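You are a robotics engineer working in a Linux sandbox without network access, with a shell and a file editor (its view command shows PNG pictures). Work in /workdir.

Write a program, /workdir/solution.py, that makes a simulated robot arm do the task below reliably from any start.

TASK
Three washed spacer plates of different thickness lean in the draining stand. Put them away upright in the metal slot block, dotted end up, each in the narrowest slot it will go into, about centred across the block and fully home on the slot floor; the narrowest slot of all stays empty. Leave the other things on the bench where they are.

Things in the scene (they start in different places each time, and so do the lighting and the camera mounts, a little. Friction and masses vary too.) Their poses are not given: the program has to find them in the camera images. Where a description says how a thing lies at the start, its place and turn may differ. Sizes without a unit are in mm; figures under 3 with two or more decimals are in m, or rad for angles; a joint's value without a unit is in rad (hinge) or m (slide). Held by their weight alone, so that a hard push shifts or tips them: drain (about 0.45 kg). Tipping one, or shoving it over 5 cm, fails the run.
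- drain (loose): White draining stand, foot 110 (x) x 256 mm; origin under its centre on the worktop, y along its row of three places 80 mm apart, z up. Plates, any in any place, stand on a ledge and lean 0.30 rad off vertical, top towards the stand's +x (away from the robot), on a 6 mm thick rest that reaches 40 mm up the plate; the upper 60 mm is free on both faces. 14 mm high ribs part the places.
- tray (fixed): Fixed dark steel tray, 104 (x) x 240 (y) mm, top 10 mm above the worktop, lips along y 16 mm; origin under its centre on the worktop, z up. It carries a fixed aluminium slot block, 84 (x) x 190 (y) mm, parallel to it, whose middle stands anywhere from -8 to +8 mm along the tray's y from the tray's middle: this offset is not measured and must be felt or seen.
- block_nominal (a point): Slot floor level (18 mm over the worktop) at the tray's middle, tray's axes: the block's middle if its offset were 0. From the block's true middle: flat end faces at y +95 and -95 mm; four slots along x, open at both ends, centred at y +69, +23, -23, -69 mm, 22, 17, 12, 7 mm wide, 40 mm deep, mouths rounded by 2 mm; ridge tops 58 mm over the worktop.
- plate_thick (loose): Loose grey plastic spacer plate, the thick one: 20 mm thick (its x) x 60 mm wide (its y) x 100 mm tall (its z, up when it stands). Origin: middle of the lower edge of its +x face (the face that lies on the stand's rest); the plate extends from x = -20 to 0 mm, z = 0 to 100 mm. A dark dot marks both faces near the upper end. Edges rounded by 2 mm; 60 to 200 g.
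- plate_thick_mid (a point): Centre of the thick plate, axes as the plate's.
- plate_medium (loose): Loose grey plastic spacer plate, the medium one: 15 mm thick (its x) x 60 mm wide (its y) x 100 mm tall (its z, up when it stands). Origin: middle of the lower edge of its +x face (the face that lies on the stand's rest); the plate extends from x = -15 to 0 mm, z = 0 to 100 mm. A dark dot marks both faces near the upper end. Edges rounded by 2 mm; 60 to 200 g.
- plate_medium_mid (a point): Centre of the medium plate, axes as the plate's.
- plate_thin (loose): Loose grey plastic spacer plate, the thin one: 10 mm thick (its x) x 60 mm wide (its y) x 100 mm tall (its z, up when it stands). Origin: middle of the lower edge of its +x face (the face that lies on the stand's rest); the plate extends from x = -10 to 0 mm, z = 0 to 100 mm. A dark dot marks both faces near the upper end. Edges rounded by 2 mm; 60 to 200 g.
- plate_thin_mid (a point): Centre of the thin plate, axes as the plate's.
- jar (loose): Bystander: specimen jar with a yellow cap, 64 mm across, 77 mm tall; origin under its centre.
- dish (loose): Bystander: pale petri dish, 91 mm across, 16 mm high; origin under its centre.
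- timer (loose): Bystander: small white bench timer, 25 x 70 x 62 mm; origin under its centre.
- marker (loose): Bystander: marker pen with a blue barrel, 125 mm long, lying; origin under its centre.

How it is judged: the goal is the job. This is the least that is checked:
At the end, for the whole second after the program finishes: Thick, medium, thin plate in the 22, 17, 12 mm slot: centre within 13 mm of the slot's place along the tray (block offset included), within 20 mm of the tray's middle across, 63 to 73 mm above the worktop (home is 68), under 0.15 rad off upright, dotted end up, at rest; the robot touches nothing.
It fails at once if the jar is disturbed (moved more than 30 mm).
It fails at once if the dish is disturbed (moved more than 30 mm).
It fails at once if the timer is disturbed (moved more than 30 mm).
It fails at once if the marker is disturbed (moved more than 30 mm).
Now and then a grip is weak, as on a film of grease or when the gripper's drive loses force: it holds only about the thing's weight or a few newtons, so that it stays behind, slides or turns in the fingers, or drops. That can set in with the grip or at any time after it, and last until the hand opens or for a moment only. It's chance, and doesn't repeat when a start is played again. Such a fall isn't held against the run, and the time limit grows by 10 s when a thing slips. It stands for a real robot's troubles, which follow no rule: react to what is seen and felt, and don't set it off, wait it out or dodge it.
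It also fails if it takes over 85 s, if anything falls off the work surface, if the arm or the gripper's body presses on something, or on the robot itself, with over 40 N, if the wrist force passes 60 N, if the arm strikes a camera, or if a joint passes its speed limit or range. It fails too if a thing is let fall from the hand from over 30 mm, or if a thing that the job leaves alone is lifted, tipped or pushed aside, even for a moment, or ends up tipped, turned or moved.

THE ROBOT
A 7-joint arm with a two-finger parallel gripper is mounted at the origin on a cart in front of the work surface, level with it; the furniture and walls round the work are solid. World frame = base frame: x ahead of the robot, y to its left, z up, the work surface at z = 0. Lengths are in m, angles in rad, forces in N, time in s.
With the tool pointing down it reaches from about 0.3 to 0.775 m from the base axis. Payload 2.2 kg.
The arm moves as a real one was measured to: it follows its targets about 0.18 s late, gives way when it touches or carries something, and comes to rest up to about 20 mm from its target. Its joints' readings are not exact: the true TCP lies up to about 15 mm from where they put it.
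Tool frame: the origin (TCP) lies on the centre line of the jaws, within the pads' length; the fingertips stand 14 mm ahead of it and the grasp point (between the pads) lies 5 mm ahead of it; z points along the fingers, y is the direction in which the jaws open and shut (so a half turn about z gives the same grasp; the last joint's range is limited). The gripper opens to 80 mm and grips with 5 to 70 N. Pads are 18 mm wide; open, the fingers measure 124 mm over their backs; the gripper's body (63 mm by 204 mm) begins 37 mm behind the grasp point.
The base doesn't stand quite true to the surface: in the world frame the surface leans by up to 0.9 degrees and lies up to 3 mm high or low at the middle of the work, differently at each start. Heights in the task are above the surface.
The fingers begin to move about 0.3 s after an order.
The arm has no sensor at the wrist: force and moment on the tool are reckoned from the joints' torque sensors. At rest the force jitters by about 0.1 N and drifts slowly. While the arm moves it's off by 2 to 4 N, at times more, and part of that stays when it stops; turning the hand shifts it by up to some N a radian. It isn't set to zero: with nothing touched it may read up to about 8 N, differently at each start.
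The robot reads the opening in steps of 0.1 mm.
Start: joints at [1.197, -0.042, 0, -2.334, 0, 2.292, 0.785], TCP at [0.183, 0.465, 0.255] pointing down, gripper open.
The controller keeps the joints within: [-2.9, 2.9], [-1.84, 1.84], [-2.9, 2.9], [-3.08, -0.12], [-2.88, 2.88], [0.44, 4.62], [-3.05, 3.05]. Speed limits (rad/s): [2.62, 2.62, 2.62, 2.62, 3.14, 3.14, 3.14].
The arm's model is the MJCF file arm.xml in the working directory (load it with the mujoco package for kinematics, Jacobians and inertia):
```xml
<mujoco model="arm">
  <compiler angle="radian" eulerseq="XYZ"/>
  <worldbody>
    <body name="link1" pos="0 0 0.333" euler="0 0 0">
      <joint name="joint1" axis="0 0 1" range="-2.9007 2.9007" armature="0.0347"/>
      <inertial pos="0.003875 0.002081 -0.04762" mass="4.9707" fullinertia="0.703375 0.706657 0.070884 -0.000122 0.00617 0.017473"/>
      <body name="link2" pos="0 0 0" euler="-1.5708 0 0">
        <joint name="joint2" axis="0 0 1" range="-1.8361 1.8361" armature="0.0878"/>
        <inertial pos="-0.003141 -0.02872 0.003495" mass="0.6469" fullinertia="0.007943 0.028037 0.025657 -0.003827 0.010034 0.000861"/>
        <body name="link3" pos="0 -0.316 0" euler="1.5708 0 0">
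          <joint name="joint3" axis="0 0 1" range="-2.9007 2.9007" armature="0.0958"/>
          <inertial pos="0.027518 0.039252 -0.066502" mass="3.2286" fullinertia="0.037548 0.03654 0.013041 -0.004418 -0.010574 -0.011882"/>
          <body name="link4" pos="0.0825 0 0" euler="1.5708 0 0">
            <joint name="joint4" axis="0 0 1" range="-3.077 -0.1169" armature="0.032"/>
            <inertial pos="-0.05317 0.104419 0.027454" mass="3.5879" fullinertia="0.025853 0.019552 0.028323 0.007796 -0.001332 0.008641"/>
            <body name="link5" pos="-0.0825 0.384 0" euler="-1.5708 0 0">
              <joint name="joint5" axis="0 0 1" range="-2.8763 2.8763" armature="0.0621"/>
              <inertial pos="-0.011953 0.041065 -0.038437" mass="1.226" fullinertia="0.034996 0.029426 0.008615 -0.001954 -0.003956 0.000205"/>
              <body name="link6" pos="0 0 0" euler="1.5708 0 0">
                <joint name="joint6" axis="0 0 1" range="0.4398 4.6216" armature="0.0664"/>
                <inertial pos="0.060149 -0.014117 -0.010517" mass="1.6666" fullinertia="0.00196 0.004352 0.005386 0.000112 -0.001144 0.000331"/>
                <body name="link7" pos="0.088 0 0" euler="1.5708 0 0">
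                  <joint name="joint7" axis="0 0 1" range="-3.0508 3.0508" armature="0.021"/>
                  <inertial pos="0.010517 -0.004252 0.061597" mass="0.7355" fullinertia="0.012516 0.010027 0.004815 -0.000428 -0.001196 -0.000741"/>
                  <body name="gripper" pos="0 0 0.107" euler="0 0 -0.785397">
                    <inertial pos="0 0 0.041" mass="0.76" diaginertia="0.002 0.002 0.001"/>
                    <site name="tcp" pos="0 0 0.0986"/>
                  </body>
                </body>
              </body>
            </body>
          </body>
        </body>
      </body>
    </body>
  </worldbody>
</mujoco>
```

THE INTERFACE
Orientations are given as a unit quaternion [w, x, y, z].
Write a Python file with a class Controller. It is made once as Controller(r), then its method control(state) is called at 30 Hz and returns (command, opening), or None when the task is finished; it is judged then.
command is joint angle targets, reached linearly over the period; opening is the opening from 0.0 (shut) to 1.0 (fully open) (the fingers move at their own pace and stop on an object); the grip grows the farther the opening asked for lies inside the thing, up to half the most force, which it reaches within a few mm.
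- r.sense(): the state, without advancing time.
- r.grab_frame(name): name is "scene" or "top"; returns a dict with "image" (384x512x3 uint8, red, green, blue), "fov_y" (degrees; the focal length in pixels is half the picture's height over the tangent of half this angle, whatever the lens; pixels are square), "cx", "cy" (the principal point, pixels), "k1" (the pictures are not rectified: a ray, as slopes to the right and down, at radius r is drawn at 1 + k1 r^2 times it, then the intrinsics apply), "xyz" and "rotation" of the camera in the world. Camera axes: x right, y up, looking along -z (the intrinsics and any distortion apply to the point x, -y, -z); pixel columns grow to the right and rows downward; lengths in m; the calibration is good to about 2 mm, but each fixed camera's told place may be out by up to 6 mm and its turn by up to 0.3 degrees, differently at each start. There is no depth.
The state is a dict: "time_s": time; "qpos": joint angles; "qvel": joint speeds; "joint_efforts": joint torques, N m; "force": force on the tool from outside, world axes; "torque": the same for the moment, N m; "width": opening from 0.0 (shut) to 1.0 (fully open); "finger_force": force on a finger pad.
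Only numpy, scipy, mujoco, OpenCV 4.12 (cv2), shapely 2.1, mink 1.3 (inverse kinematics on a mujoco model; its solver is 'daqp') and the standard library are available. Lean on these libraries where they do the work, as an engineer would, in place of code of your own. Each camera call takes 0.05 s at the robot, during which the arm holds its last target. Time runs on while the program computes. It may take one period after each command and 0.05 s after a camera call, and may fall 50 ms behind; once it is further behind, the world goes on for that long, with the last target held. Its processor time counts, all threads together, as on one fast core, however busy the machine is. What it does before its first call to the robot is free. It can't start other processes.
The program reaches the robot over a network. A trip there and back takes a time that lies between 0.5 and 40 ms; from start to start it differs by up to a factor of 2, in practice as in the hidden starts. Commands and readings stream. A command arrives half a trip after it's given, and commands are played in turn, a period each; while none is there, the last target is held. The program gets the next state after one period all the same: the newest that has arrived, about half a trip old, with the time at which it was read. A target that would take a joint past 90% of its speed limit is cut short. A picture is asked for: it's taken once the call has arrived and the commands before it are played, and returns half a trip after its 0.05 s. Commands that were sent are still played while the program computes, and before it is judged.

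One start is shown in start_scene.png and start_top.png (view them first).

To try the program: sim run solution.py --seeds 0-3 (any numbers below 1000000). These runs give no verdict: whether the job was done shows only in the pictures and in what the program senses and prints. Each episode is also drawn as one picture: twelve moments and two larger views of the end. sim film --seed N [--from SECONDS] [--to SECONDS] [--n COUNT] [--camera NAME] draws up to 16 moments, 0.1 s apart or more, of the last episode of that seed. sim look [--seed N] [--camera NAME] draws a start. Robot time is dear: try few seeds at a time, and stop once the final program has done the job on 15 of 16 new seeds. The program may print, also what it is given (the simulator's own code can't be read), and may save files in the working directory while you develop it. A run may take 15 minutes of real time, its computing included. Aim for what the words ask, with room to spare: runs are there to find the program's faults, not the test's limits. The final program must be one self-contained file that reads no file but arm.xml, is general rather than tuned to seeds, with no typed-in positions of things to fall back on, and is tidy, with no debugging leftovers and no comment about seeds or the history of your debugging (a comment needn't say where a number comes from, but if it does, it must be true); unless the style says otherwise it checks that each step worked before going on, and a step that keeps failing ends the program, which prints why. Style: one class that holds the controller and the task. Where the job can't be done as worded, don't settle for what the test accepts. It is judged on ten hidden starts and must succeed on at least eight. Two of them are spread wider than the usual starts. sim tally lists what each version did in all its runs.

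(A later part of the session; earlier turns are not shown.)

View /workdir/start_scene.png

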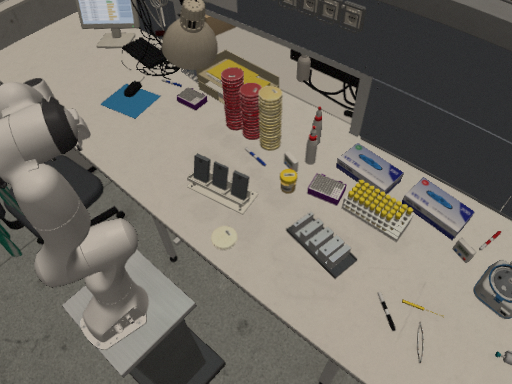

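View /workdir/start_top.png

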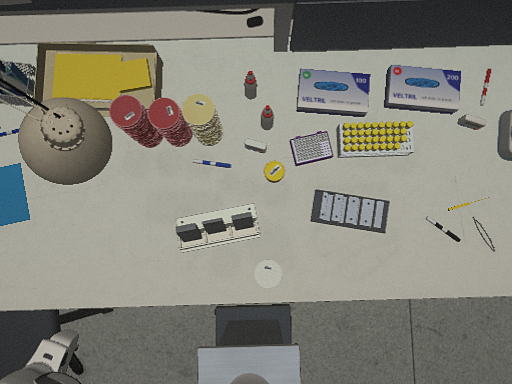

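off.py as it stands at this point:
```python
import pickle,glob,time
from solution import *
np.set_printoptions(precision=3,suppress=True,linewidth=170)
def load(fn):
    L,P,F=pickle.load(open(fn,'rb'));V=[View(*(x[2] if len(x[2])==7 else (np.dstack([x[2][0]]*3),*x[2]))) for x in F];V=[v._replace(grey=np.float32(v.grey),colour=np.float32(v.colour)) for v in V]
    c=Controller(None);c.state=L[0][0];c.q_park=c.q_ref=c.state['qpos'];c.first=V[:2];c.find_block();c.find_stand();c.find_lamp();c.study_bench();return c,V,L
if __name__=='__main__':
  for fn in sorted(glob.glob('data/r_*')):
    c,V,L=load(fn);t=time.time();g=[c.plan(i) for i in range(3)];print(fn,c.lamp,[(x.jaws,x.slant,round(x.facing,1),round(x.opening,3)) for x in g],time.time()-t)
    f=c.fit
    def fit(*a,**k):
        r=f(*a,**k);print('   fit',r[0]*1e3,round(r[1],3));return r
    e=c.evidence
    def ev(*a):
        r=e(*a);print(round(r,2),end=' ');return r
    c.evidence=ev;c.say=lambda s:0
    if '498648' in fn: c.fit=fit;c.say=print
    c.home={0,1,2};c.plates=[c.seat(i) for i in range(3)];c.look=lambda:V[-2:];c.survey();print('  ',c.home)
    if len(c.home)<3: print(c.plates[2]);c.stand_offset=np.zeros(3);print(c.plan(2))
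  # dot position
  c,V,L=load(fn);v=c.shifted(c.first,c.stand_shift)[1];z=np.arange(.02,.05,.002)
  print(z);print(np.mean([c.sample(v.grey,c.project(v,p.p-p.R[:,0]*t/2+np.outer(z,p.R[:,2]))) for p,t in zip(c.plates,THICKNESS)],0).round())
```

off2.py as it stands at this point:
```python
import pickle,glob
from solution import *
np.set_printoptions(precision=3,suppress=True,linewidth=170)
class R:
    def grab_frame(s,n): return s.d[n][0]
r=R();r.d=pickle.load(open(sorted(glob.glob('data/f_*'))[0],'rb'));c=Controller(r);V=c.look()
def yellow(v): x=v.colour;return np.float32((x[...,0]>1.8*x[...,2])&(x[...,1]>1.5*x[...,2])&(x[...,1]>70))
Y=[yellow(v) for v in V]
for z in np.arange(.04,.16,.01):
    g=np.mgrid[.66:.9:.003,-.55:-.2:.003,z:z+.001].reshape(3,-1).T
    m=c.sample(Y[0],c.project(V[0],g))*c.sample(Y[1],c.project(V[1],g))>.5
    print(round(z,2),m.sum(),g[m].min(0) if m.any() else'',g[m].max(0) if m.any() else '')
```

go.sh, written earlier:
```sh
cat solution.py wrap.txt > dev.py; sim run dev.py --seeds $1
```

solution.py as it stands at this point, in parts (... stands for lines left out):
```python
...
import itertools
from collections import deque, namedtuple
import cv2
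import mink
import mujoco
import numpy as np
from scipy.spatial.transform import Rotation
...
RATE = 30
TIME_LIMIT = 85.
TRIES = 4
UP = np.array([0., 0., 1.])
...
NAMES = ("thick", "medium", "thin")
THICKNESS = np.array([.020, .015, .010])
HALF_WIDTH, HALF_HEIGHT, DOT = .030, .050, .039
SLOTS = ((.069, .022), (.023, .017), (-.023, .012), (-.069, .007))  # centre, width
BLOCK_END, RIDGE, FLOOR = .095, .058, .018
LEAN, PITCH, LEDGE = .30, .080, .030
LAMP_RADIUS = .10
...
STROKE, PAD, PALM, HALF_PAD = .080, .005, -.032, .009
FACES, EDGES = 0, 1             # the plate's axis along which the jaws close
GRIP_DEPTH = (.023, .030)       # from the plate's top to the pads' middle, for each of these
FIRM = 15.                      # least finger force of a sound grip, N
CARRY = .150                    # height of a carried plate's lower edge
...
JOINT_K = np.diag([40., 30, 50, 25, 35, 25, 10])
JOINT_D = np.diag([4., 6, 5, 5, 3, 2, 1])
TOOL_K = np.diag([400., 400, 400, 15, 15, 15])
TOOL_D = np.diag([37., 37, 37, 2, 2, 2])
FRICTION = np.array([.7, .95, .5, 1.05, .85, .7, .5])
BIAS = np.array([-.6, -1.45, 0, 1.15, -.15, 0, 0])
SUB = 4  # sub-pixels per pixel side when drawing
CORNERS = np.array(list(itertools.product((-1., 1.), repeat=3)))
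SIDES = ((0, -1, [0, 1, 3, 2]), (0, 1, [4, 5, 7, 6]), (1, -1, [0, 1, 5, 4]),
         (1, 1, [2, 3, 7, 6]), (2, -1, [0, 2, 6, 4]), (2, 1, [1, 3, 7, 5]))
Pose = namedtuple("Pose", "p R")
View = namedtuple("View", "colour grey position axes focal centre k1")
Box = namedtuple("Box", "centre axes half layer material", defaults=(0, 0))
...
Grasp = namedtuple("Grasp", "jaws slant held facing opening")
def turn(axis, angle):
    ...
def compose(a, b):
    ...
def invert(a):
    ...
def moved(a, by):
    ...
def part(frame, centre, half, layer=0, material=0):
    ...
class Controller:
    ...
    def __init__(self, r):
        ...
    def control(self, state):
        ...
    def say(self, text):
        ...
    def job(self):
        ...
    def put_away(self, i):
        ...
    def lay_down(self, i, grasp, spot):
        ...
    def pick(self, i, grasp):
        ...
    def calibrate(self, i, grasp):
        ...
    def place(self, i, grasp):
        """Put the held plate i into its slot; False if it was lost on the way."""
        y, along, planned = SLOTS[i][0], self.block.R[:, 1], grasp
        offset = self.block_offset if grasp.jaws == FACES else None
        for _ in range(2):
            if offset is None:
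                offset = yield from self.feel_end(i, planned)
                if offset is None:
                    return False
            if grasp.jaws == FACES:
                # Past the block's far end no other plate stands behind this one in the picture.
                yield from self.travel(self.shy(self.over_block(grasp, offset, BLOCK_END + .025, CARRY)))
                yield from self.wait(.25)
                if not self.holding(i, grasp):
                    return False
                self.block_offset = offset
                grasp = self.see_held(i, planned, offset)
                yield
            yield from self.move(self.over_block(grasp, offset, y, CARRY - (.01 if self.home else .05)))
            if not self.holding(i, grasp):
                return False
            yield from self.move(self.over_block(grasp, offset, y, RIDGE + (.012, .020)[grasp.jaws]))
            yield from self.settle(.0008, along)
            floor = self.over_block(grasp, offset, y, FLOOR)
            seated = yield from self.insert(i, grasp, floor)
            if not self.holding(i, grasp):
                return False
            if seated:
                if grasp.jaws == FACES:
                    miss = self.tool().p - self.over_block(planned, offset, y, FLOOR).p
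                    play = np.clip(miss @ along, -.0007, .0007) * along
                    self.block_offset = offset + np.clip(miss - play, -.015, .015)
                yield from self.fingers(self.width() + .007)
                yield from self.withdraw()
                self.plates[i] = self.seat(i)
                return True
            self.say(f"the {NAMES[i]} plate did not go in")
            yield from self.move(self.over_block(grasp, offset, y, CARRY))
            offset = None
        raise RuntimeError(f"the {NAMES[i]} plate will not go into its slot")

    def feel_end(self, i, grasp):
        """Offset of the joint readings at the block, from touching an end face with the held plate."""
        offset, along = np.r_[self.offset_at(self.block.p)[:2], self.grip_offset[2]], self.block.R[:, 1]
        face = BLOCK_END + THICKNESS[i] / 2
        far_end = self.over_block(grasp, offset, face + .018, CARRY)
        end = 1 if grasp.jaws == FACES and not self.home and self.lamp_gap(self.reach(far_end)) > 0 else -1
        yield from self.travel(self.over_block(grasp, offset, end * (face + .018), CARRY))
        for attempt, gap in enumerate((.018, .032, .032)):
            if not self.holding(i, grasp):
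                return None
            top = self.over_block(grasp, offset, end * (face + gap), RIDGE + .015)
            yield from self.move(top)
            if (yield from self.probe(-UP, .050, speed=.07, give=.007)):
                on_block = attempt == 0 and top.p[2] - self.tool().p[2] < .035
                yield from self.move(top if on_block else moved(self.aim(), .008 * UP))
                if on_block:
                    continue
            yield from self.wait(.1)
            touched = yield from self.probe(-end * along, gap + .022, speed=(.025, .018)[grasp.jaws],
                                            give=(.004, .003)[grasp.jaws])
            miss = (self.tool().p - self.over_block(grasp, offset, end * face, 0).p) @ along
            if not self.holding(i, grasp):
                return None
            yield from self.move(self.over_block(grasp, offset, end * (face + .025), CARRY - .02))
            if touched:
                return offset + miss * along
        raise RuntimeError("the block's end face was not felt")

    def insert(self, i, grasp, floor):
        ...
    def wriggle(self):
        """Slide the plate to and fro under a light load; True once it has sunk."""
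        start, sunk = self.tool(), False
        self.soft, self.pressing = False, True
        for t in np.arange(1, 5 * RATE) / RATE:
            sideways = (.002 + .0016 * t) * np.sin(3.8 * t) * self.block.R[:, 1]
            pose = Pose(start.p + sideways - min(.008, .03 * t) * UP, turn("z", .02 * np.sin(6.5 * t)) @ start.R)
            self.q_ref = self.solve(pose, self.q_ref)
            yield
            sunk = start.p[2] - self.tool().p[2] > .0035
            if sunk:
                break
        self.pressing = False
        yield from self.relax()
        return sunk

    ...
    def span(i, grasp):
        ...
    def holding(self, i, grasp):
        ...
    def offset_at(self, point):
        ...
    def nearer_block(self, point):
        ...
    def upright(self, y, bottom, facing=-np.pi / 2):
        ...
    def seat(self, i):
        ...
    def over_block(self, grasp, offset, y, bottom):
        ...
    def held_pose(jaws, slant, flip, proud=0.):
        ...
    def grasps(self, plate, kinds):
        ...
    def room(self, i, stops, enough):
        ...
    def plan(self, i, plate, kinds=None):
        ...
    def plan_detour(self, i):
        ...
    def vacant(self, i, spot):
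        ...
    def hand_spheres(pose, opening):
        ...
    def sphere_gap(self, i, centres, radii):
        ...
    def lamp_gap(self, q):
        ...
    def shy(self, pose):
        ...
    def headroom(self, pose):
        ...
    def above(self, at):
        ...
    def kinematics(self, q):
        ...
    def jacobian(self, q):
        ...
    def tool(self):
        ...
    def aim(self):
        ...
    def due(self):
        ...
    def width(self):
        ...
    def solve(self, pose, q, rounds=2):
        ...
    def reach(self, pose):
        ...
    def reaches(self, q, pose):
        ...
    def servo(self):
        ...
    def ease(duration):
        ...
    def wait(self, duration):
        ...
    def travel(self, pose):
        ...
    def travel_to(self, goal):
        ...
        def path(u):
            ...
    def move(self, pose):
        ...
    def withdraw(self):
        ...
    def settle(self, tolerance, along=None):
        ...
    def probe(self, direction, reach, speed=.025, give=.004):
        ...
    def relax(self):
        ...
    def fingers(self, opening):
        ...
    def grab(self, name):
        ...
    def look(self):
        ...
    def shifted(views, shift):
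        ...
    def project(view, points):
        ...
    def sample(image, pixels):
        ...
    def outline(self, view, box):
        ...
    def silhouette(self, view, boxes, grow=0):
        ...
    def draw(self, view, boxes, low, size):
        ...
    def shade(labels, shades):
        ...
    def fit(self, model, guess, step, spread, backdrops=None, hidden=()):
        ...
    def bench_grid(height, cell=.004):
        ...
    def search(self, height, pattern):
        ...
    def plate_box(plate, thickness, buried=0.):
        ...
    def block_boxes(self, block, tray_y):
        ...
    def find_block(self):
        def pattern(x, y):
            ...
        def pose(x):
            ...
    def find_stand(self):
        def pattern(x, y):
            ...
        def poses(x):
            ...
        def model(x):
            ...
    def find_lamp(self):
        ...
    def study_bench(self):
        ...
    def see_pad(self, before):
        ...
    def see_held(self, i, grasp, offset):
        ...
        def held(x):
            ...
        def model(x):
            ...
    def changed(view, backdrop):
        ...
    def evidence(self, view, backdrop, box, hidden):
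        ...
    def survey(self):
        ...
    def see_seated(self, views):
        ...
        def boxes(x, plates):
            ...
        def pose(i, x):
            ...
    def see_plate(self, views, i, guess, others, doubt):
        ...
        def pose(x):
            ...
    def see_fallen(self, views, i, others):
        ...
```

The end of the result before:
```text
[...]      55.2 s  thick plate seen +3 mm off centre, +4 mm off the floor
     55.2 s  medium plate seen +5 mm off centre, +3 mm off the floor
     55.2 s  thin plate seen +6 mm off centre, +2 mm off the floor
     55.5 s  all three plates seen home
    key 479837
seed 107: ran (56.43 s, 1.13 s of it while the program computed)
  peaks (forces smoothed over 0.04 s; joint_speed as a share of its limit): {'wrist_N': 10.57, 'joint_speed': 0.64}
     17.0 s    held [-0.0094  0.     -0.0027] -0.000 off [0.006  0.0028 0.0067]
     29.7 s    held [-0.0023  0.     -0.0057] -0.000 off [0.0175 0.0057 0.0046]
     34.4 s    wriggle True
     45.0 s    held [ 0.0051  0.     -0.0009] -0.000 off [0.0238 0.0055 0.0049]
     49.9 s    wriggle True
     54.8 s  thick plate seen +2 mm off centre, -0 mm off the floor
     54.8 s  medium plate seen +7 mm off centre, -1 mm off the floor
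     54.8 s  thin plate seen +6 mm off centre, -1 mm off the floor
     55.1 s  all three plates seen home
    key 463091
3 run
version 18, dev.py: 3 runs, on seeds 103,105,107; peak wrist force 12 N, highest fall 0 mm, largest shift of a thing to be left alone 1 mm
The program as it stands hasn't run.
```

```bash
cd /workdir; cat > off2.py <<'E'
from off import *
import sys
np.set_printoptions(precision=1)
c,V,L=load(f'data/r_{sys.argv[1]}.pkl')
for st,q,due,soft,op in L[::3]:
    t=c.kinematics(st['qpos'])
    b=(t.p+t.R[:,2]*.082-c.block.p)@c.block.R
    if st['finger_force']>5 and b[2]<.085 and abs(b[1])<.15 and abs(b[0])<.05:
        print(f"{st['time_s']:5.2f}",int(soft),b*1e3,Rotation.from_matrix(c.block.R.T@t.R@np.diag([1,-1,-1])).as_rotvec()*1e3,(st['force']@c.block.R))
E
python off2.py 463091
```

```text
12.93 0 [  4.9 119.7  77.9] [-1.4  5.3  1.7] [-1.5  0.  -2. ]
13.03 0 [  5.2 119.8  77.4] [-1.3  4.8  1.6] [-2.2  0.3 -1.3]
13.13 0 [  5.6 119.9  78. ] [-1.   3.   1.7] [-2.1  0.3 -0.1]
13.23 0 [  5.8 119.9  73.9] [-0.9  2.9  1.7] [-2.1  0.5  0.3]
13.33 0 [  5.7 120.   66.3] [-0.7  2.1  1.8] [-2.1  0.4  0. ]
13.43 0 [  5.5 120.   57.9] [-0.7  2.   1.9] [-3.   0.3  0.2]
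13.53 0 [  5.3 120.1  49.7] [-0.9  3.2  1.5] [-2.7  0.7  0.2]
13.63 0 [  5.  120.1  42.1] [-1.1  4.3  1.5] [-2.8  0.3  0.5]
13.73 0 [  5.  120.1  35.3] [-1.   4.1  1.4] [-2.3  0.1  0.1]
13.83 0 [  5.1 120.1  28.9] [-0.8  3.1  1.4] [-2.2 -0.1 -0.2]
13.93 0 [  5.4 120.2  27.7] [-0.6  2.3  1.5] [-1.9 -0.3  0.8]
14.03 0 [  6.3 120.5  28.3] [-0.3  0.7  1.6] [-2.  -0.4  0.1]
14.13 0 [  6.5 120.6  28.5] [-0.2  0.3  1.7] [-1.9 -0.5 -0. ]
14.23 0 [  6.6 120.4  28.5] [-0.3  0.2  1.5] [-2.  -0.1  0.2]
14.33 0 [  6.9 119.1  28.6] [-0.7 -0.  -0.8] [-2.3  0.   0.1]
14.43 0 [  7.4 117.   28.8] [-0.6 -0.4 -4.8] [-2.4  0.1 -0.1]
14.53 0 [  7.5 114.3  28.9] [-0.7 -0.2 -7.9] [-2.1  0.9 -0.1]
14.63 0 [  6.9 111.1  29. ] [-0.9  0.8 -7.5] [-1.8  0.5 -0.3]
14.73 0 [  6.2 108.   29.1] [-1.   1.7 -6.2] [-1.6  0.9 -0.2]
14.83 0 [  5.9 106.5  29.4] [ 0.5  0.8 -3.8] [-1.4  3.9 -0.7]
14.93 0 [  5.9 106.5  29.4] [ 1.5 -0.6 -1.9] [-1.8  4.4 -0.3]
15.03 1 [  5.9 106.3  29.4] [ 1.5 -0.6 -1.3] [-2.4  5.7 -0.2]
15.13 1 [  5.9 106.5  29.4] [ 1.8 -0.6 -0.7] [-1.5  3.4 -0.1]
15.23 1 [  5.9 106.3  29.4] [ 1.8 -0.6 -0.9] [-1.9  4.5 -0. ]
15.33 1 [  5.9 106.3  29.4] [ 1.8 -0.6 -1. ] [-1.9  4.3 -0.1]
15.43 0 [  5.9 106.5  29.4] [ 1.9 -0.5 -0.7] [-1.7  3.5 -0.3]
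15.53 0 [  5.8 106.7  29.4] [ 2.2 -0.5 -0.8] [-1.3  1.5 -0.4]
15.63 0 [  6.1 107.   31.6] [ 2.4 -1.3 -0.4] [-1.3  0.4 -1.8]
15.73 0 [  5.9 108.6  41. ] [ 2.4 -0.9  1.8] [-2.1  0.3 -2.3]
15.83 0 [  5.5 112.2  59.2] [ 2.3 -0.3  2.9] [-1.4  1.  -1.2]
15.93 0 [  5.4 117.4  83.1] [ 2.6 -1.1  2.8] [-2.5  1.9  0.3]
18.40 0 [15.2 70.9 76. ] [ 0.3 -0.1  1.9] [-3.2  0.5 -1.8]
18.50 0 [15.  70.9 71.4] [0.1 1.6 1.9] [-2.5  0.6 -2.4]
18.60 0 [15.5 71.  71.9] [0.2 0.7 2. ] [-3.1  0.8 -1.9]
18.70 0 [16.5 71.1 73. ] [ 0.4 -0.8  1.9] [-3.3  0.9 -0.8]
18.80 0 [16.3 71.  72.1] [0.3 0.4 1.9] [-3.1  0.3 -0.5]
18.90 0 [15.8 71.  68.2] [0.1 1.5 1.9] [-2.6  0.4 -1.3]
19.00 0 [15.7 71.  62.9] [0.2 0.6 1.9] [-4.7 -0.7  5.9]
19.10 0 [15.9 70.6 57.9] [ 0.2 -0.9  1.2] [-2.1 -0.4 -0.3]
19.20 0 [15.8 70.5 52.1] [ 0.1 -0.2  1.1] [-2.  -0.8 -1.1]
19.30 0 [15.5 70.5 46. ] [-0.   1.   1.1] [-2.  -0.3 -0.1]
19.40 0 [15.5 70.4 40.4] [-0.   1.3  1.1] [-1.5  0.1 -0.6]
19.50 0 [15.4 70.4 35.5] [-0.   1.1  1.1] [-1.7  0.3 -0.5]
19.60 0 [15.3 70.4 30.9] [-0.   1.1  1.1] [-2.5  0.5 -0.9]
19.70 0 [15.1 70.4 26.3] [-0.1  1.4  1.1] [-2.5  0.4 -0.6]
19.80 0 [15.7 70.5 22.9] [ 0.2 -1.2  1.1] [-2.7 -0.4  3.2]
19.90 1 [17.3 70.6 22.8] [ 0.7 -5.7  1.1] [-3.8 -0.2  6.1]
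20.00 1 [18.6 70.8 22.6] [ 1.1 -9.8  1.1] [-5.2 -0.5  9.8]
20.10 1 [19.6 70.8 22.8] [  1.4 -13.    1. ] [-3.  -0.5  1.1]
20.20 1 [19.4 70.8 22.6] [  1.4 -12.7   1. ] [-4.1 -0.4  7.3]
20.30 1 [19.4 70.8 22.6] [  1.4 -12.7   1. ] [-4.1 -0.4  7.1]
20.40 1 [19.5 70.8 22.7] [  1.4 -12.9   1. ] [-3.5 -0.4  5. ]
20.50 1 [19.6 70.8 22.8] [  1.4 -13.1   1. ] [-3.1 -0.3  2.4]
20.60 1 [19.6 70.8 22.8] [  1.4 -13.1   1. ] [-3.1 -0.5  2.4]
31.27 0 [20.3 24.9 83.6] [-0.5  1.6 -1.3] [-1.9  1.5 -0.4]
31.37 0 [20.4 24.9 71.7] [-0.5  1.8 -1.3] [-2.   1.  -1.5]
31.47 0 [20.8 24.9 67.5] [-0.5  0.8 -1.2] [-2.4  1.  -0.9]
31.57 0 [21.4 24.9 68.6] [-0.4 -1.3 -0.6] [-2.7  1.3  0. ]
31.67 0 [22.  24.9 70. ] [-0.4 -3.8  0.2] [-2.4  1.1  0.4]
31.77 0 [21.6 24.9 69.3] [-0.4 -2.4  0.2] [-2.6  1.1  0.3]
31.87 0 [20.4 24.8 65.2] [-0.5  1.   0.2] [-2.7  1.1  0.3]
31.97 1 [21.8 24.7 62.7] [-0.4 -4.4 -0.1] [-3.2  0.7  5.1]
32.07 1 [23.3 24.5 62.4] [-0.3 -9.4 -0.5] [-4.5  0.8  9.2]
32.17 1 [24.3 24.5 62.3] [ -0.2 -13.   -0.6] [-4.3  0.3  9.9]
32.27 1 [24.4 24.5 62.5] [ -0.2 -13.3  -0.6] [-4.6  0.6  6.9]
32.37 1 [24.4 24.5 62.5] [ -0.2 -13.3  -0.5] [-4.5  0.8  7. ]
32.47 0 [24.4 24.5 62.5] [ -0.2 -13.3  -0.6] [-4.5  0.4  6.6]
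32.57 0 [24.5 24.5 62.7] [ -0.2 -13.6  -0.5] [-3.4  0.9  3.3]
32.67 0 [25.3 24.6 62.6] [ -0.2 -16.4  13.5] [-3.8  0.7  3.6]
32.77 0 [25.8 24.6 62.5] [ -0.3 -18.1  22.9] [-3.8  0.4  5.6]
32.87 0 [26.1 24.9 62.7] [ -0.3 -19.2  23.2] [-3.1  0.9  1.1]
32.97 0 [26.  25.7 62.6] [ -0.2 -19.   15.7] [-3.3  0.3  2.9]
33.07 0 [26.  26.3 62.6] [ -0.  -18.9   1.3] [-3.2  0.6  2.7]
33.17 0 [25.8 26.3 62.6] [  0.1 -18.3 -11.9] [-3.7  1.5  3. ]
33.27 0 [25.7 26.3 62.5] [  0.1 -18.  -17.7] [-3.5  1.8  3. ]
33.37 0 [25.7 26.3 62.5] [  0.1 -17.9 -17.4] [-3.6  1.6  2.8]
33.47 0 [25.7 25.6 62.5] [  0.  -17.8  -9.9] [-3.1  1.8  2.5]
33.57 0 [25.6 23.8 62.5] [ -0.2 -17.3   4.4] [-2.8  1.8  2.6]
33.67 0 [25.4 21.7 62.4] [ -0.4 -16.5  17. ] [-2.2  1.2  2.3]
33.77 0 [24.6 20.1 62.1] [ -0.4 -13.6  21.6] [-2.7  1.3 -0.2]
33.87 0 [23.4 19.8 61.4] [-0.5 -9.6 20. ] [-3.   1.2 -0.5]
33.97 0 [23.1 20.1 60.7] [-0.4 -8.4  9.9] [-2.9  1.1 -0.1]
34.07 0 [22.8 21.2 59.7] [-0.4 -7.3 -5.4] [-2.5  0.6  0.3]
34.17 1 [23.  22.2 59. ] [ -0.3  -8.  -17. ] [-2.7 -1.9  0.5]
34.27 1 [23.2 22.1 58.6] [ -0.3  -8.5 -20.6] [-2.4 -1.8  0.6]
34.37 1 [23.2 21.8 58.6] [ -0.4  -8.5 -21. ] [-2.8 -0.5 -0.1]
34.47 0 [23.2 21.8 58.6] [ -0.5  -8.5 -21. ] [-2.8 -0.4  0.1]
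34.57 0 [22.6 21.8 57.5] [ -0.5  -6.5 -20.9] [-2.4 -0.4  0.9]
34.67 0 [21.5 21.8 53.7] [ -0.6  -2.5 -20.2] [-2.7  0.2  1. ]
34.77 0 [21.5 21.8 48.8] [ -0.6  -2.3 -19.7] [-2.2  0.3  1.3]
34.87 0 [21.8 21.8 43.1] [ -0.6  -3.1 -19.7] [-2.1  0.7  1.2]
34.97 0 [21.8 21.8 37. ] [ -0.6  -3.3 -19.7] [-2.   0.2  1.1]
35.07 0 [21.7 21.8 31.2] [ -0.6  -3.7 -19.6] [-1.7  0.5  0.9]
35.17 0 [21.6 21.8 26. ] [ -0.6  -3.8 -19.7] [-1.7  0.9 -0.1]
35.27 0 [22.7 21.8 23.3] [ -0.5  -7.8 -19.5] [-1.7  0.5  2.2]
35.37 1 [23.8 21.8 23.1] [ -0.4 -12.  -19.2] [-3.3  0.9  6.9]
35.47 1 [25.1 21.8 22.9] [ -0.3 -16.4 -19.2] [-4.1  0.8  9.6]
35.57 1 [26.1 21.8 23.1] [ -0.2 -20.  -19.1] [-2.5  0.6  1.2]
35.67 1 [26.  21.8 22.9] [ -0.2 -19.7 -19.1] [-3.7  0.7  7.1]
35.77 1 [26.  21.8 22.9] [ -0.2 -19.7 -19.2] [-3.9  0.7  7. ]
35.87 1 [26.1 21.8 23. ] [ -0.2 -19.8 -19.1] [-3.5  0.6  4.5]
35.97 1 [26.1 21.8 23.1] [ -0.2 -20.  -19.2] [-2.6  0.7  2.3]
36.07 1 [26.1 21.8 23.1] [ -0.2 -20.  -19.2] [-2.6  0.8  2.1]
46.73 0 [ 18.6 -22.7  83.9] [-0.3  2.3 -0.5] [-3.2  0.6  0. ]
46.83 0 [ 18.9 -22.7  74.5] [-0.3  2.1 -0.4] [-2.9 -0.5 -0.3]
46.93 0 [ 19.2 -22.8  72.7] [-0.4  1.4 -0.5] [-2.6 -0.3  0.7]
47.03 0 [ 20.  -22.8  74.2] [-0.6 -1.5 -0.3] [-2.9 -0.2  0.6]
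47.13 0 [ 20.3 -22.8  75. ] [-0.7 -2.9  0.3] [-2.6 -0.2  0.9]
47.23 0 [ 19.6 -22.8  73.3] [-0.5 -0.2  0.4] [-2.3 -0.5  1.6]
47.33 0 [ 18.8 -22.9  68.2] [-0.4  1.8  0.2] [-2.6 -0.6  0.8]
47.43 0 [ 19.3 -23.   63.3] [-0.5 -0.8  0. ] [-2.   0.1  6.7]
47.53 1 [ 21.1 -23.4  63.3] [-0.9 -7.3 -0.4] [-4.2 -0.1  8.2]
47.63 1 [ 22.1 -23.5  63.1] [ -1.1 -10.4  -0.4] [-4.6 -0.  10.5]
47.73 1 [ 23.  -23.5  63.3] [ -1.3 -13.6  -0.4] [-3.7  0.1  2.7]
47.83 1 [ 22.9 -23.5  63.1] [ -1.3 -13.4  -0.4] [-2.8  0.4  6.9]
47.93 1 [ 22.9 -23.6  63.1] [ -1.3 -13.4  -0.4] [-2.8  0.4  6.8]
48.03 0 [ 23.  -23.5  63.2] [ -1.3 -13.5  -0.4] [-2.7  0.4  5.6]
48.13 0 [ 23.3 -23.5  63.2] [ -1.4 -14.3   3.4] [-4.1 -0.1  8.5]
48.23 0 [ 24.2 -23.5  63.3] [ -1.8 -17.6  18.9] [-3.  -0.1  4.7]
48.33 0 [ 24.7 -23.5  63.2] [ -2.  -19.3  24.3] [-3.1 -0.4  6.5]
48.43 0 [ 24.9 -23.1  63.5] [ -2.  -19.8  23. ] [-2.2 -0.6  3.2]
48.53 0 [ 24.8 -22.3  63.4] [ -1.8 -19.7  12.2] [-2.7 -0.5  3.8]
48.63 0 [ 24.9 -21.9  63.4] [ -1.7 -19.8  -2.5] [-3.3 -0.6  4.2]
48.73 0 [ 24.8 -21.9  63.4] [ -1.5 -19.6 -13.7] [-3.1  0.3  4. ]
48.83 0 [ 24.8 -21.9  63.4] [ -1.5 -19.4 -16.8] [-2.7  0.2  3.9]
48.93 0 [ 24.7 -22.   63.4] [ -1.5 -19.2 -15.1] [-2.6  0.4  4. ]
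49.03 0 [ 24.6 -22.9  63.3] [ -1.6 -18.9  -4.9] [-2.4  0.4  3.8]
49.13 0 [ 23.6 -24.9  63. ] [ -1.6 -16.1   9.6] [-2.6  0.1  0.2]
49.23 0 [ 22.1 -26.5  62.2] [ -0.6 -11.   19.3] [-2.7  2.6  1.8]
49.33 0 [ 22.1 -26.2  62.2] [  0.1 -11.   21.7] [-2.8  1.6  1.7]
49.43 0 [ 22.  -26.2  62.1] [  0.1 -11.   18.2] [-3.   1.4  1.2]
49.53 0 [ 21.9 -25.9  61.8] [  0.2 -10.3   5.2] [-3.1  0.   0.3]
49.63 0 [ 21.5 -25.2  60.6] [  0.4  -8.8 -10. ] [-3.3 -0.2 -0.6]
49.73 1 [ 21.8 -24.   59.5] [  0.4  -9.2 -19.6] [-3.6 -1.4 -0.5]
49.83 1 [ 22.1 -23.7  59. ] [ -0.5 -11.  -19.8] [-3.5 -2.6 -0.2]
49.93 1 [ 22.1 -24.   59. ] [ -0.6 -11.  -20.1] [-3.6 -1.7 -0.8]
50.03 0 [ 22.1 -24.   59. ] [ -0.6 -11.  -20.2] [-3.7 -1.4 -1. ]
50.13 0 [ 21.4 -24.2  57.7] [ -0.5  -8.7 -20.6] [-3.3 -0.6 -0.3]
50.23 0 [ 20.1 -24.1  53.6] [ -0.3  -3.8 -20.6] [-3.1 -0.2 -0.4]
50.33 0 [ 20.1 -24.1  48.6] [ -0.2  -3.5 -20.6] [-3.1 -0.1 -0.1]
50.43 0 [ 20.5 -24.2  43.1] [ -0.3  -4.9 -20.6] [-3.5  0.3 -0. ]
50.53 0 [ 20.6 -24.2  37.2] [ -0.3  -5.4 -20.7] [-3.9  0.6 -0.6]
50.63 0 [ 20.4 -24.1  31.5] [ -0.1  -5.3 -21. ] [-3.6  0.4 -0.4]
50.73 0 [ 20.2 -24.1  26.3] [ -0.   -5.3 -21.1] [-3.2  0.4 -0.3]
50.83 0 [ 21.4 -24.2  23.8] [ -0.3  -9.4 -20.8] [-4.2  0.6  2.6]
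50.93 1 [ 22.8 -24.2  23.5] [ -0.3 -13.5 -20.6] [-5.2  0.3  8. ]
51.03 1 [ 24.1 -24.3  23.4] [ -0.5 -18.1 -20.7] [-5.9  0.7 10.5]
51.13 1 [ 25.2 -24.4  23.6] [ -0.7 -21.6 -20.7] [-4.1  0.5  1.9]
51.23 1 [ 25.1 -24.4  23.4] [ -0.7 -21.3 -20.7] [-5.3  0.4  7.7]
51.33 1 [ 25.1 -24.4  23.4] [ -0.7 -21.4 -20.7] [-5.4  0.6  7.7]
51.43 1 [ 25.1 -24.4  23.5] [ -0.7 -21.5 -20.7] [-4.6  0.4  5.1]
51.53 1 [ 25.2 -24.4  23.6] [ -0.7 -21.6 -20.8] [-4.1  0.6  2.8]
51.63 1 [ 25.2 -24.4  23.6] [ -0.7 -21.6 -20.7] [-4.1  0.5  2.7]
```

```bash
cd /workdir; python - <<'E'
s=open('solution.py').read()
def rep(a,b):
    global s
    assert a in s,a
    s=s.replace(a,b)
rep("        face = BLOCK_END + THICKNESS[i] / 2\n","        face = BLOCK_END + THICKNESS[i] / 2 + .0005  # the plate is never quite square: a corner meets first\n")
rep('''                    miss = self.tool().p - self.over_block(planned, offset, y, FLOOR).p
                    play = np.clip(miss @ along, -.0007, .0007) * along
                    self.block_offset = offset + np.clip(miss - play, -.015, .015)
''','''                    # For the next plate, keep what was seen across the block and felt along it and in height.
                    seen = floor.p - self.over_block(planned, offset, y, FLOOR).p
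                    _, aside, high = (self.tool().p - floor.p) @ self.block.R
                    felt = (aside - np.clip(aside, -.0007, .0007)) * along + high * UP
                    self.block_offset = offset + np.clip(seen + felt, -.015, .015)
''')
rep('''            pose = Pose(start.p + sideways - min(.008, .03 * t) * UP, turn("z", .02 * np.sin(6.5 * t)) @ start.R)
''','''            twist = turn("z", (.018 + .006 * t) * np.sin(6.5 * t))
            pose = Pose(start.p + sideways - min(.008, .03 * t) * UP, twist @ start.R)
''')
open('solution.py','w').write(s)
E
awk 'length>120' solution.py; sim run solution.py --seeds 200-207 | grep -v -e printed -e drawn
```

```text
seed 200: ran (58.26 s, 1.23 s of it while the program computed)
  peaks (forces smoothed over 0.04 s; joint_speed as a share of its limit): {'wrist_N': 10.97, 'joint_speed': 0.64}
     22.8 s  thick plate felt home
     38.1 s  medium plate felt home
     54.6 s  thin plate felt home
     56.6 s  thick plate seen +0 mm off centre, +2 mm off the floor
     56.6 s  medium plate seen +1 mm off centre, +1 mm off the floor
     56.6 s  thin plate seen +2 mm off centre, +2 mm off the floor
     56.9 s  all three plates seen home
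seed 201: ran (58.08 s, 1.27 s of it while the program computed)
  peaks (forces smoothed over 0.04 s; joint_speed as a share of its limit): {'wrist_N': 11.23, 'joint_speed': 0.65}
     22.2 s  thick plate felt home
     38.3 s  medium plate felt home
     54.5 s  thin plate felt home
     56.4 s  thick plate seen +0 mm off centre, +2 mm off the floor
     56.4 s  medium plate seen +1 mm off centre, +1 mm off the floor
     56.4 s  thin plate seen +3 mm off centre, +0 mm off the floor
     56.8 s  all three plates seen home
seed 202: ran (57.92 s, 1.19 s of it while the program computed)
  peaks (forces smoothed over 0.04 s; joint_speed as a share of its limit): {'wrist_N': 10.52, 'joint_speed': 0.65}
     22.5 s  thick plate felt home
     35.5 s  medium plate felt home
     39.9 s  weak grip: setting the plate down to grip again
     54.4 s  thin plate felt home
     56.3 s  thick plate seen +3 mm off centre, +0 mm off the floor
     56.3 s  medium plate seen +4 mm off centre, -0 mm off the floor
     56.3 s  thin plate seen +8 mm off centre, -0 mm off the floor
     56.6 s  all three plates seen home
seed 203: ran (55.46 s, 1.3 s of it while the program computed)
  peaks (forces smoothed over 0.04 s; joint_speed as a share of its limit): {'wrist_N': 10.81, 'joint_speed': 0.66}
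     22.3 s  thick plate felt home
     35.3 s  medium plate felt home
     52.0 s  thin plate felt home
     53.8 s  thick plate seen +0 mm off centre, +1 mm off the floor
     53.8 s  medium plate seen +2 mm off centre, +0 mm off the floor
     53.8 s  thin plate seen +4 mm off centre, +1 mm off the floor
     54.1 s  all three plates seen home
seed 204: ran (55.15 s, 1.1 s of it while the program computed)
  peaks (forces smoothed over 0.04 s; joint_speed as a share of its limit): {'wrist_N': 12.31, 'joint_speed': 0.66}
     21.3 s  thick plate felt home
     35.2 s  medium plate felt home
     51.6 s  thin plate felt home
     53.5 s  thick plate seen +1 mm off centre, +1 mm off the floor
     53.5 s  medium plate seen +1 mm off centre, +1 mm off the floor
     53.5 s  thin plate seen +2 mm off centre, +0 mm off the floor
     53.8 s  all three plates seen home
seed 205: ran (59.18 s, 1.02 s of it while the program computed)
  peaks (forces smoothed over 0.04 s; joint_speed as a share of its limit): {'wrist_N': 11.63, 'joint_speed': 0.67}
     21.9 s  thick plate felt home
     37.6 s  medium plate felt home
     55.7 s  thin plate felt home
     57.5 s  thick plate seen +2 mm off centre, +1 mm off the floor
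     57.5 s  medium plate seen +4 mm off centre, +0 mm off the floor
     57.5 s  thin plate seen +4 mm off centre, -0 mm off the floor
     57.9 s  all three plates seen home
seed 206: ran (54.42 s, 1.12 s of it while the program computed)
  peaks (forces smoothed over 0.04 s; joint_speed as a share of its limit): {'wrist_N': 10.54, 'joint_speed': 0.64}
     22.6 s  thick plate felt home
     35.4 s  medium plate felt home
     50.9 s  thin plate felt home
     52.8 s  thick plate seen +0 mm off centre, -0 mm off the floor
     52.8 s  medium plate seen +1 mm off centre, -0 mm off the floor
     52.8 s  thin plate seen +3 mm off centre, -0 mm off the floor
     53.1 s  all three plates seen home
seed 207: ran (55.17 s, 1.31 s of it while the program computed)
  peaks (forces smoothed over 0.04 s; joint_speed as a share of its limit): {'wrist_N': 10.86, 'joint_speed': 0.66}
     22.6 s  thick plate felt home
     35.8 s  medium plate felt home
     51.6 s  thin plate felt home
     53.5 s  thick plate seen +0 mm off centre, +0 mm off the floor
     53.5 s  medium plate seen +2 mm off centre, +0 mm off the floor
     53.5 s  thin plate seen +2 mm off centre, -0 mm off the floor
     53.9 s  all three plates seen home
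8 run
```

```bash
cd /workdir; sim run solution.py --seeds 208-215 | grep -v -e printed -e drawn; sim tally | tail -2; python - <<'E'
import cv2,glob,numpy as np
T=[]
for s in range(200,216):
    im=cv2.imread(sorted(glob.glob(f'pics/film_*_{s}.png'))[-1]);t=im[830:1010,140:500].copy();u=im[820:1040,760:1040];u=cv2.resize(u,(229,180))
    cv2.putText(t,str(s),(2,14),0,.5,(0,0,255));T.append(np.hstack([t,u]))
T+=[T[0]*0]*2
cv2.imwrite('o.png',np.vstack([np.hstack(T[i:i+3]) for i in range(0,18,3)]))
E
```

View /workdir/o.png

```text
seed 208: ran (56.88 s, 1.05 s of it while the program computed)
  peaks (forces smoothed over 0.04 s; joint_speed as a share of its limit): {'wrist_N': 10.68, 'joint_speed': 0.64}
     25.2 s  thick plate felt home
     38.1 s  medium plate felt home
     53.6 s  thin plate felt home
     55.4 s  thick plate seen -1 mm off centre, +0 mm off the floor
     55.4 s  medium plate seen +1 mm off centre, -1 mm off the floor
     55.4 s  thin plate seen +2 mm off centre, -2 mm off the floor
     55.6 s  all three plates seen home
seed 209: ran (47.54 s, 1.16 s of it while the program computed)
  peaks (forces smoothed over 0.04 s; joint_speed as a share of its limit): {'wrist_N': 10.99, 'joint_speed': 0.51}
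     20.2 s  thick plate felt home
     31.3 s  medium plate felt home
     43.3 s  thin plate felt home
     45.9 s  thick plate seen +3 mm off centre, -1 mm off the floor
     45.9 s  medium plate seen +3 mm off centre, -1 mm off the floor
     45.9 s  thin plate seen +2 mm off centre, -0 mm off the floor
     46.2 s  all three plates seen home
seed 210: ran (41.49 s, 1.13 s of it while the program computed)
  peaks (forces smoothed over 0.04 s; joint_speed as a share of its limit): {'wrist_N': 9.77, 'joint_speed': 0.49}
     24.4 s  the thick plate did not go in
     39.2 s  the thick plate did not go in
     40.2 s  giving up: the thick plate will not go into its slot
seed 211: ran (57.38 s, 1.06 s of it while the program computed)
  peaks (forces smoothed over 0.04 s; joint_speed as a share of its limit): {'wrist_N': 13.22, 'joint_speed': 0.66}
     22.1 s  thick plate felt home
     38.0 s  medium plate felt home
     54.0 s  thin plate felt home
     55.8 s  thick plate seen +2 mm off centre, -0 mm off the floor
     55.8 s  medium plate seen +3 mm off centre, -1 mm off the floor
     55.8 s  thin plate seen +4 mm off centre, -1 mm off the floor
     56.1 s  all three plates seen home
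seed 212: ran (47.32 s, 0.99 s of it while the program computed)
  peaks (forces smoothed over 0.04 s; joint_speed as a share of its limit): {'wrist_N': 11.67, 'joint_speed': 0.51}
     20.2 s  thick plate felt home
     31.6 s  medium plate felt home
     43.1 s  thin plate felt home
     45.7 s  thick plate seen +3 mm off centre, +0 mm off the floor
     45.7 s  medium plate seen +2 mm off centre, +0 mm off the floor
     45.7 s  thin plate seen +1 mm off centre, +0 mm off the floor
     46.0 s  all three plates seen home
seed 213: ran (53.11 s, 1.32 s of it while the program computed)
  peaks (forces smoothed over 0.04 s; joint_speed as a share of its limit): {'wrist_N': 11.75, 'joint_speed': 0.53}
     21.7 s  thick plate felt home
     35.1 s  medium plate felt home
     48.9 s  thin plate felt home
     51.5 s  thick plate seen -1 mm off centre, -1 mm off the floor
     51.5 s  medium plate seen +3 mm off centre, -1 mm off the floor
     51.5 s  thin plate seen -2 mm off centre, -2 mm off the floor
     51.8 s  all three plates seen home
seed 214: ran (59.45 s, 1.12 s of it while the program computed)
  peaks (forces smoothed over 0.04 s; joint_speed as a share of its limit): {'wrist_N': 13.8, 'joint_speed': 0.69}
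     22.5 s  thick plate felt home
     41.8 s  medium plate felt home
     56.0 s  thin plate felt home
     57.8 s  thick plate seen +1 mm off centre, +2 mm off the floor
     57.8 s  medium plate seen +3 mm off centre, +1 mm off the floor
     57.8 s  thin plate seen +4 mm off centre, +1 mm off the floor
     58.1 s  all three plates seen home
seed 215: ran (58.28 s, 1.25 s of it while the program computed)
  peaks (forces smoothed over 0.04 s; joint_speed as a share of its limit): {'wrist_N': 12.49, 'joint_speed': 0.66}
     22.6 s  thick plate felt home
     38.5 s  medium plate felt home
     54.7 s  thin plate felt home
     56.7 s  thick plate seen +2 mm off centre, +1 mm off the floor
     56.7 s  medium plate seen +4 mm off centre, -1 mm off the floor
     56.7 s  thin plate seen +5 mm off centre, -0 mm off the floor
     57.0 s  all three plates seen home
8 run
version 18, dev.py: 3 runs, on seeds 103,105,107; peak wrist force 12 N, highest fall 0 mm, largest shift of a thing to be left alone 1 mm
version 19, solution.py as it stands: 16 runs, on seeds 200-215; peak wrist force 14 N, highest fall 0 mm, largest shift of a thing to be left alone 2 mm
```

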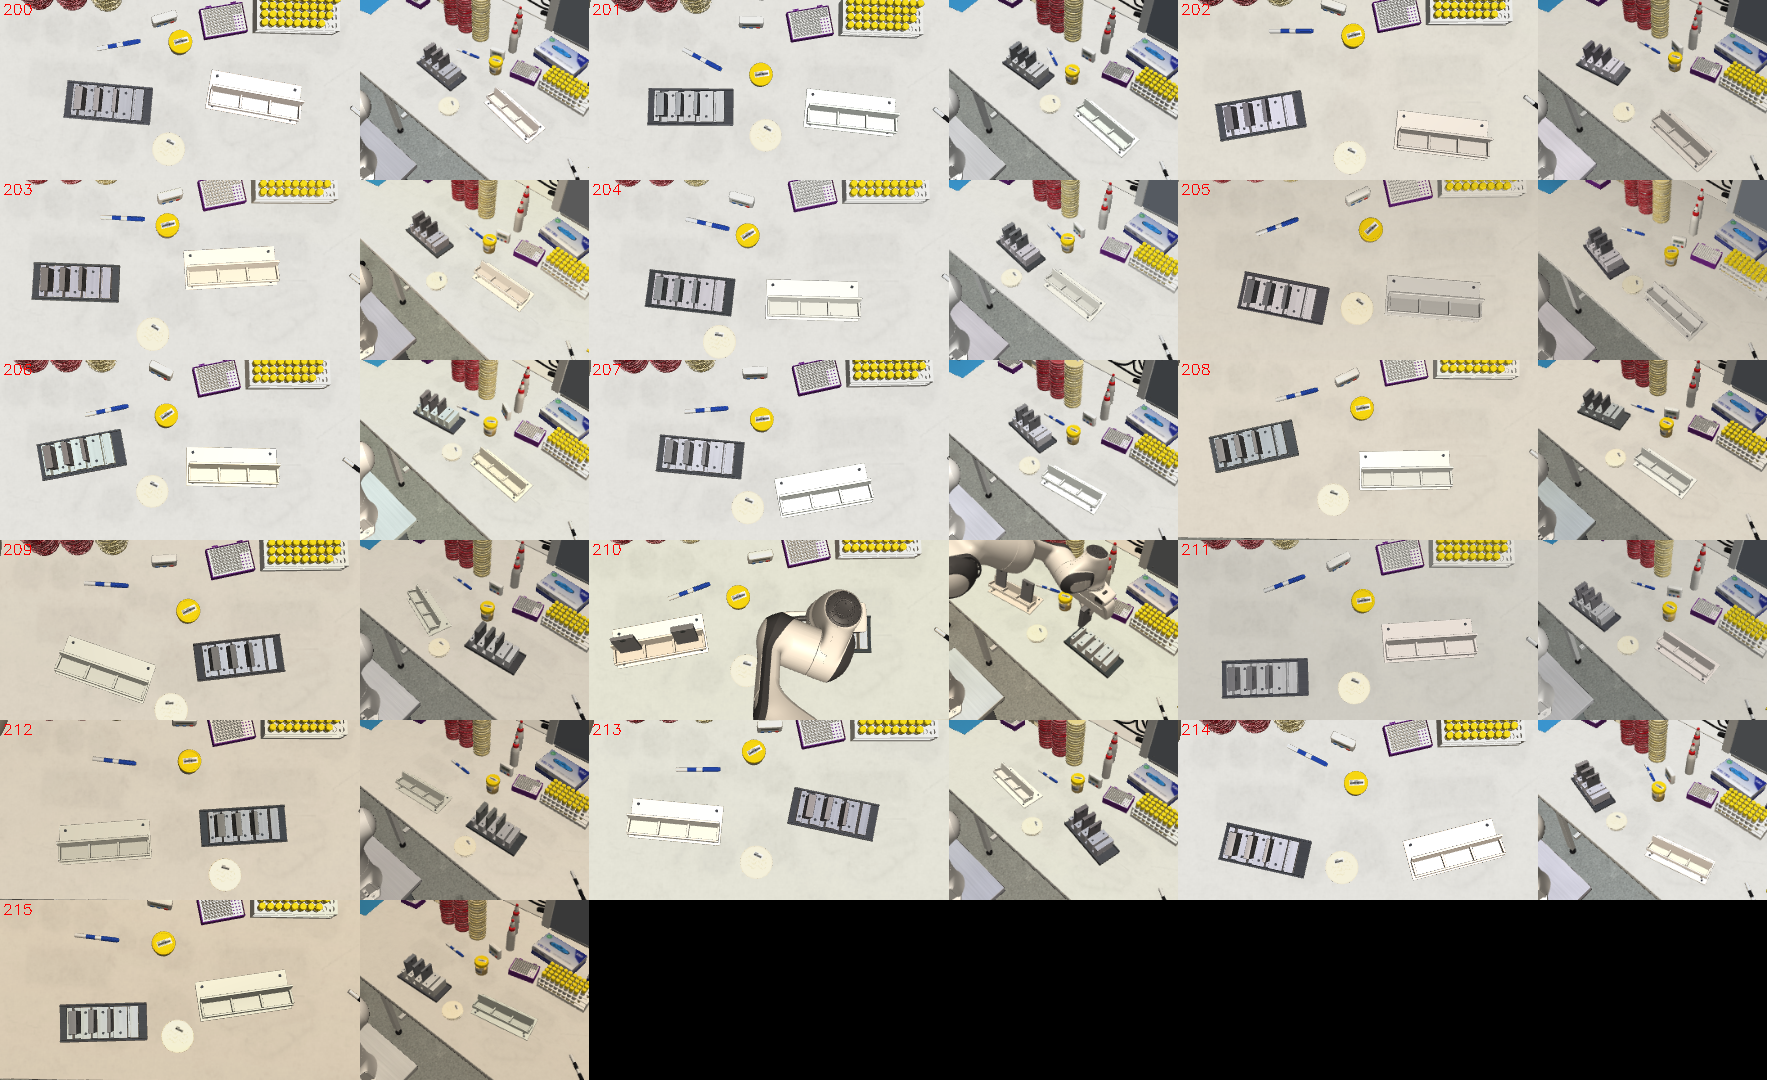

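```bash
cd /workdir; sim film --seed 210 --from 11 --to 26 --n 16; f=$(ls -t pics/part_* | head -1); python - $f <<'E'
import cv2,sys,numpy as np
im=cv2.imread(sys.argv[1]);print(im.shape)
T=[cv2.resize(im[r*225+85:r*225+175,c*300+135:c*300+215],None,fx=4.5,fy=4.5,interpolation=cv2.INTER_CUBIC) for r in range(4) for c in range(4)]
cv2.imwrite('o.png',np.vstack([np.hstack(T[i:i+4]) for i in range(0,16,4)]))
E
```

View /workdir/o.png

```text
picture: /workdir/pics/part_4_210.png
(900, 1200, 3)
```

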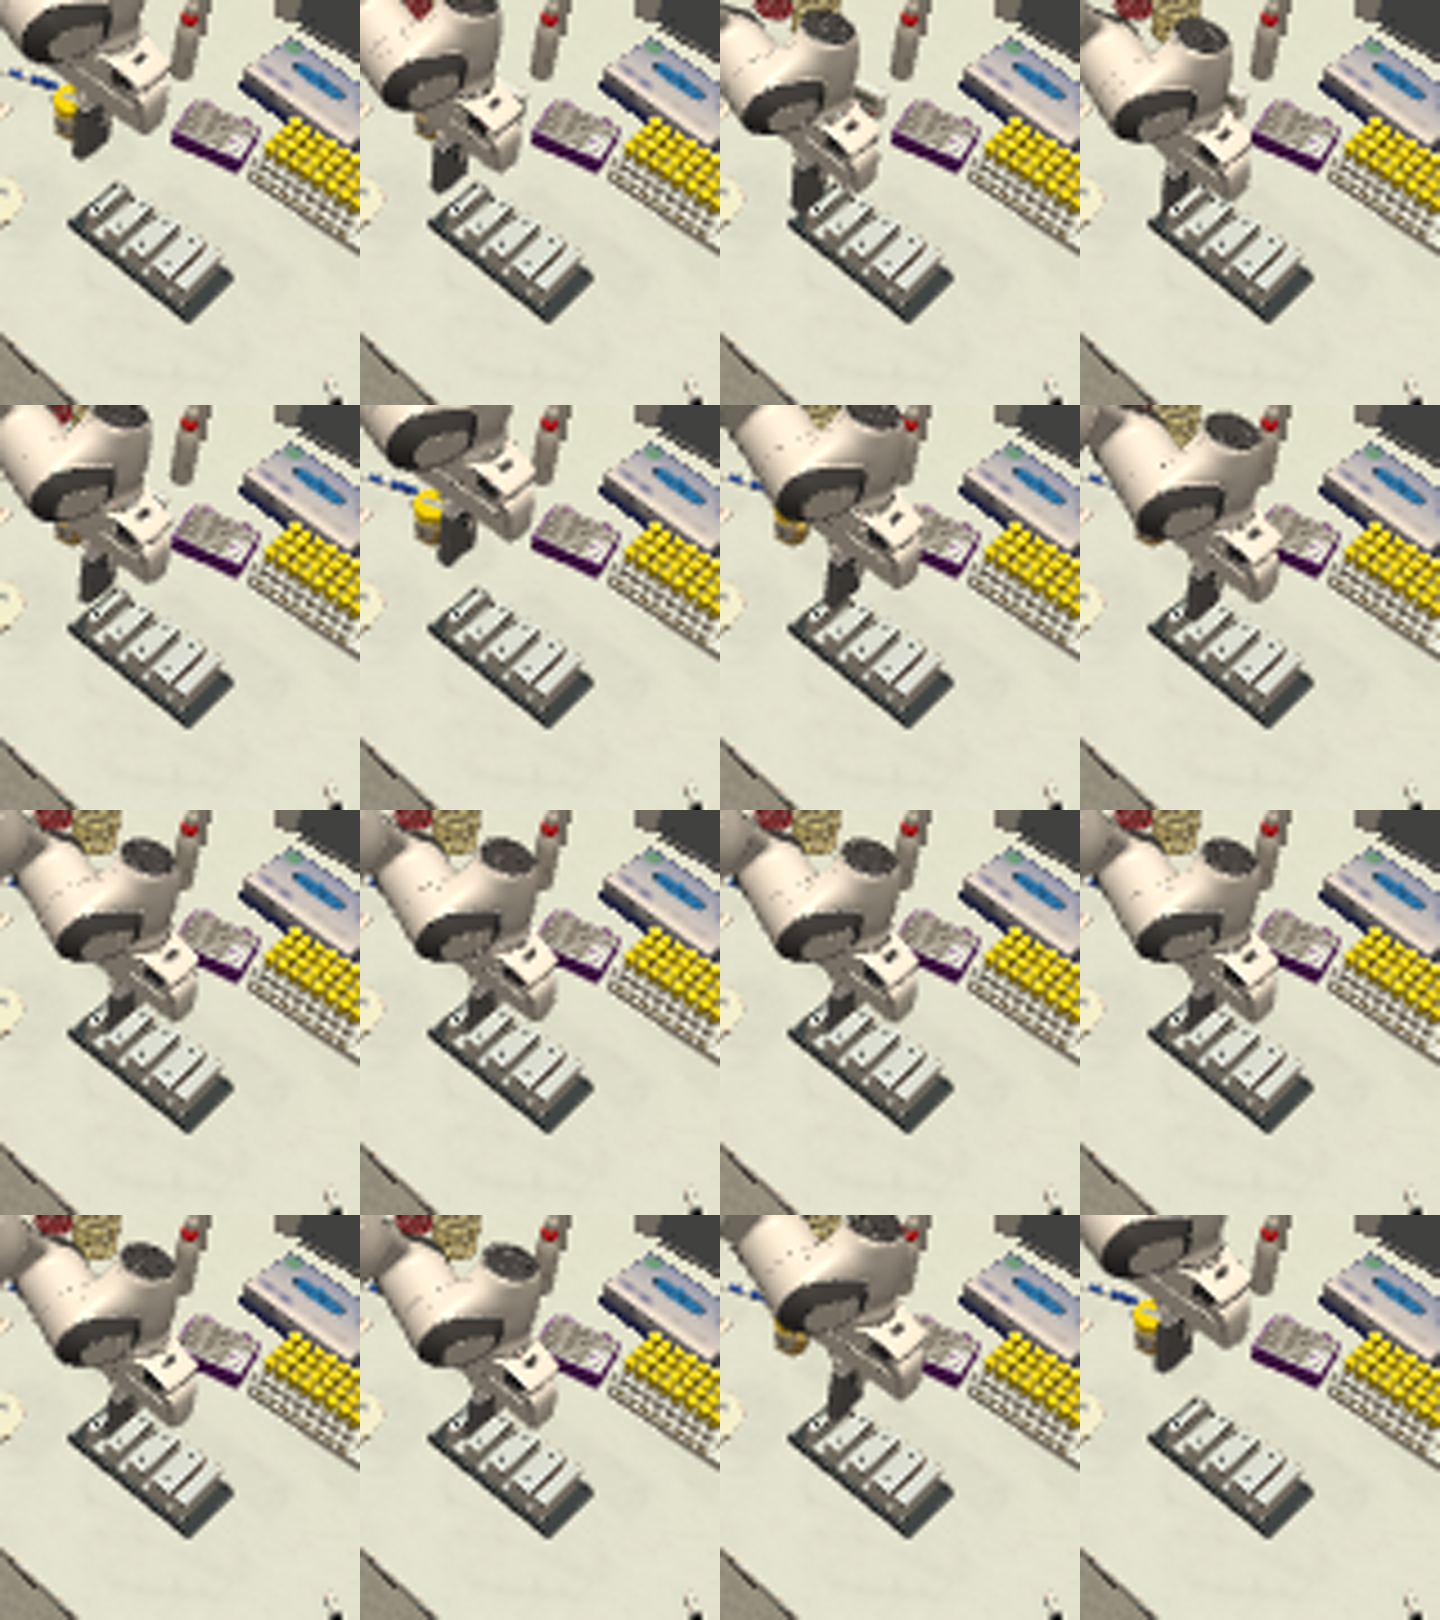

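```bash
cd /workdir; mkdir -p scratch; mv an?.py dbg.py dev.py ex1.py go.sh grab.py h.txt h1.txt idn.py loc.py o.png off*.py show.py v1.py vis.py wrap.txt z?.png data scratch/; rm -rf __pycache__; ls; grep -n -i -e seed -e debug -e pickle -e "open(" solution.py; grep -c "^class " solution.py; sim tally | tail -1
```

```text
arm.xml
pics
scratch
solution.py
start_scene.png
start_top.png
1
version 19, solution.py as it stands: 16 runs, on seeds 200-215; peak wrist force 14 N, highest fall 0 mm, largest shift of a thing to be left alone 2 mm
```

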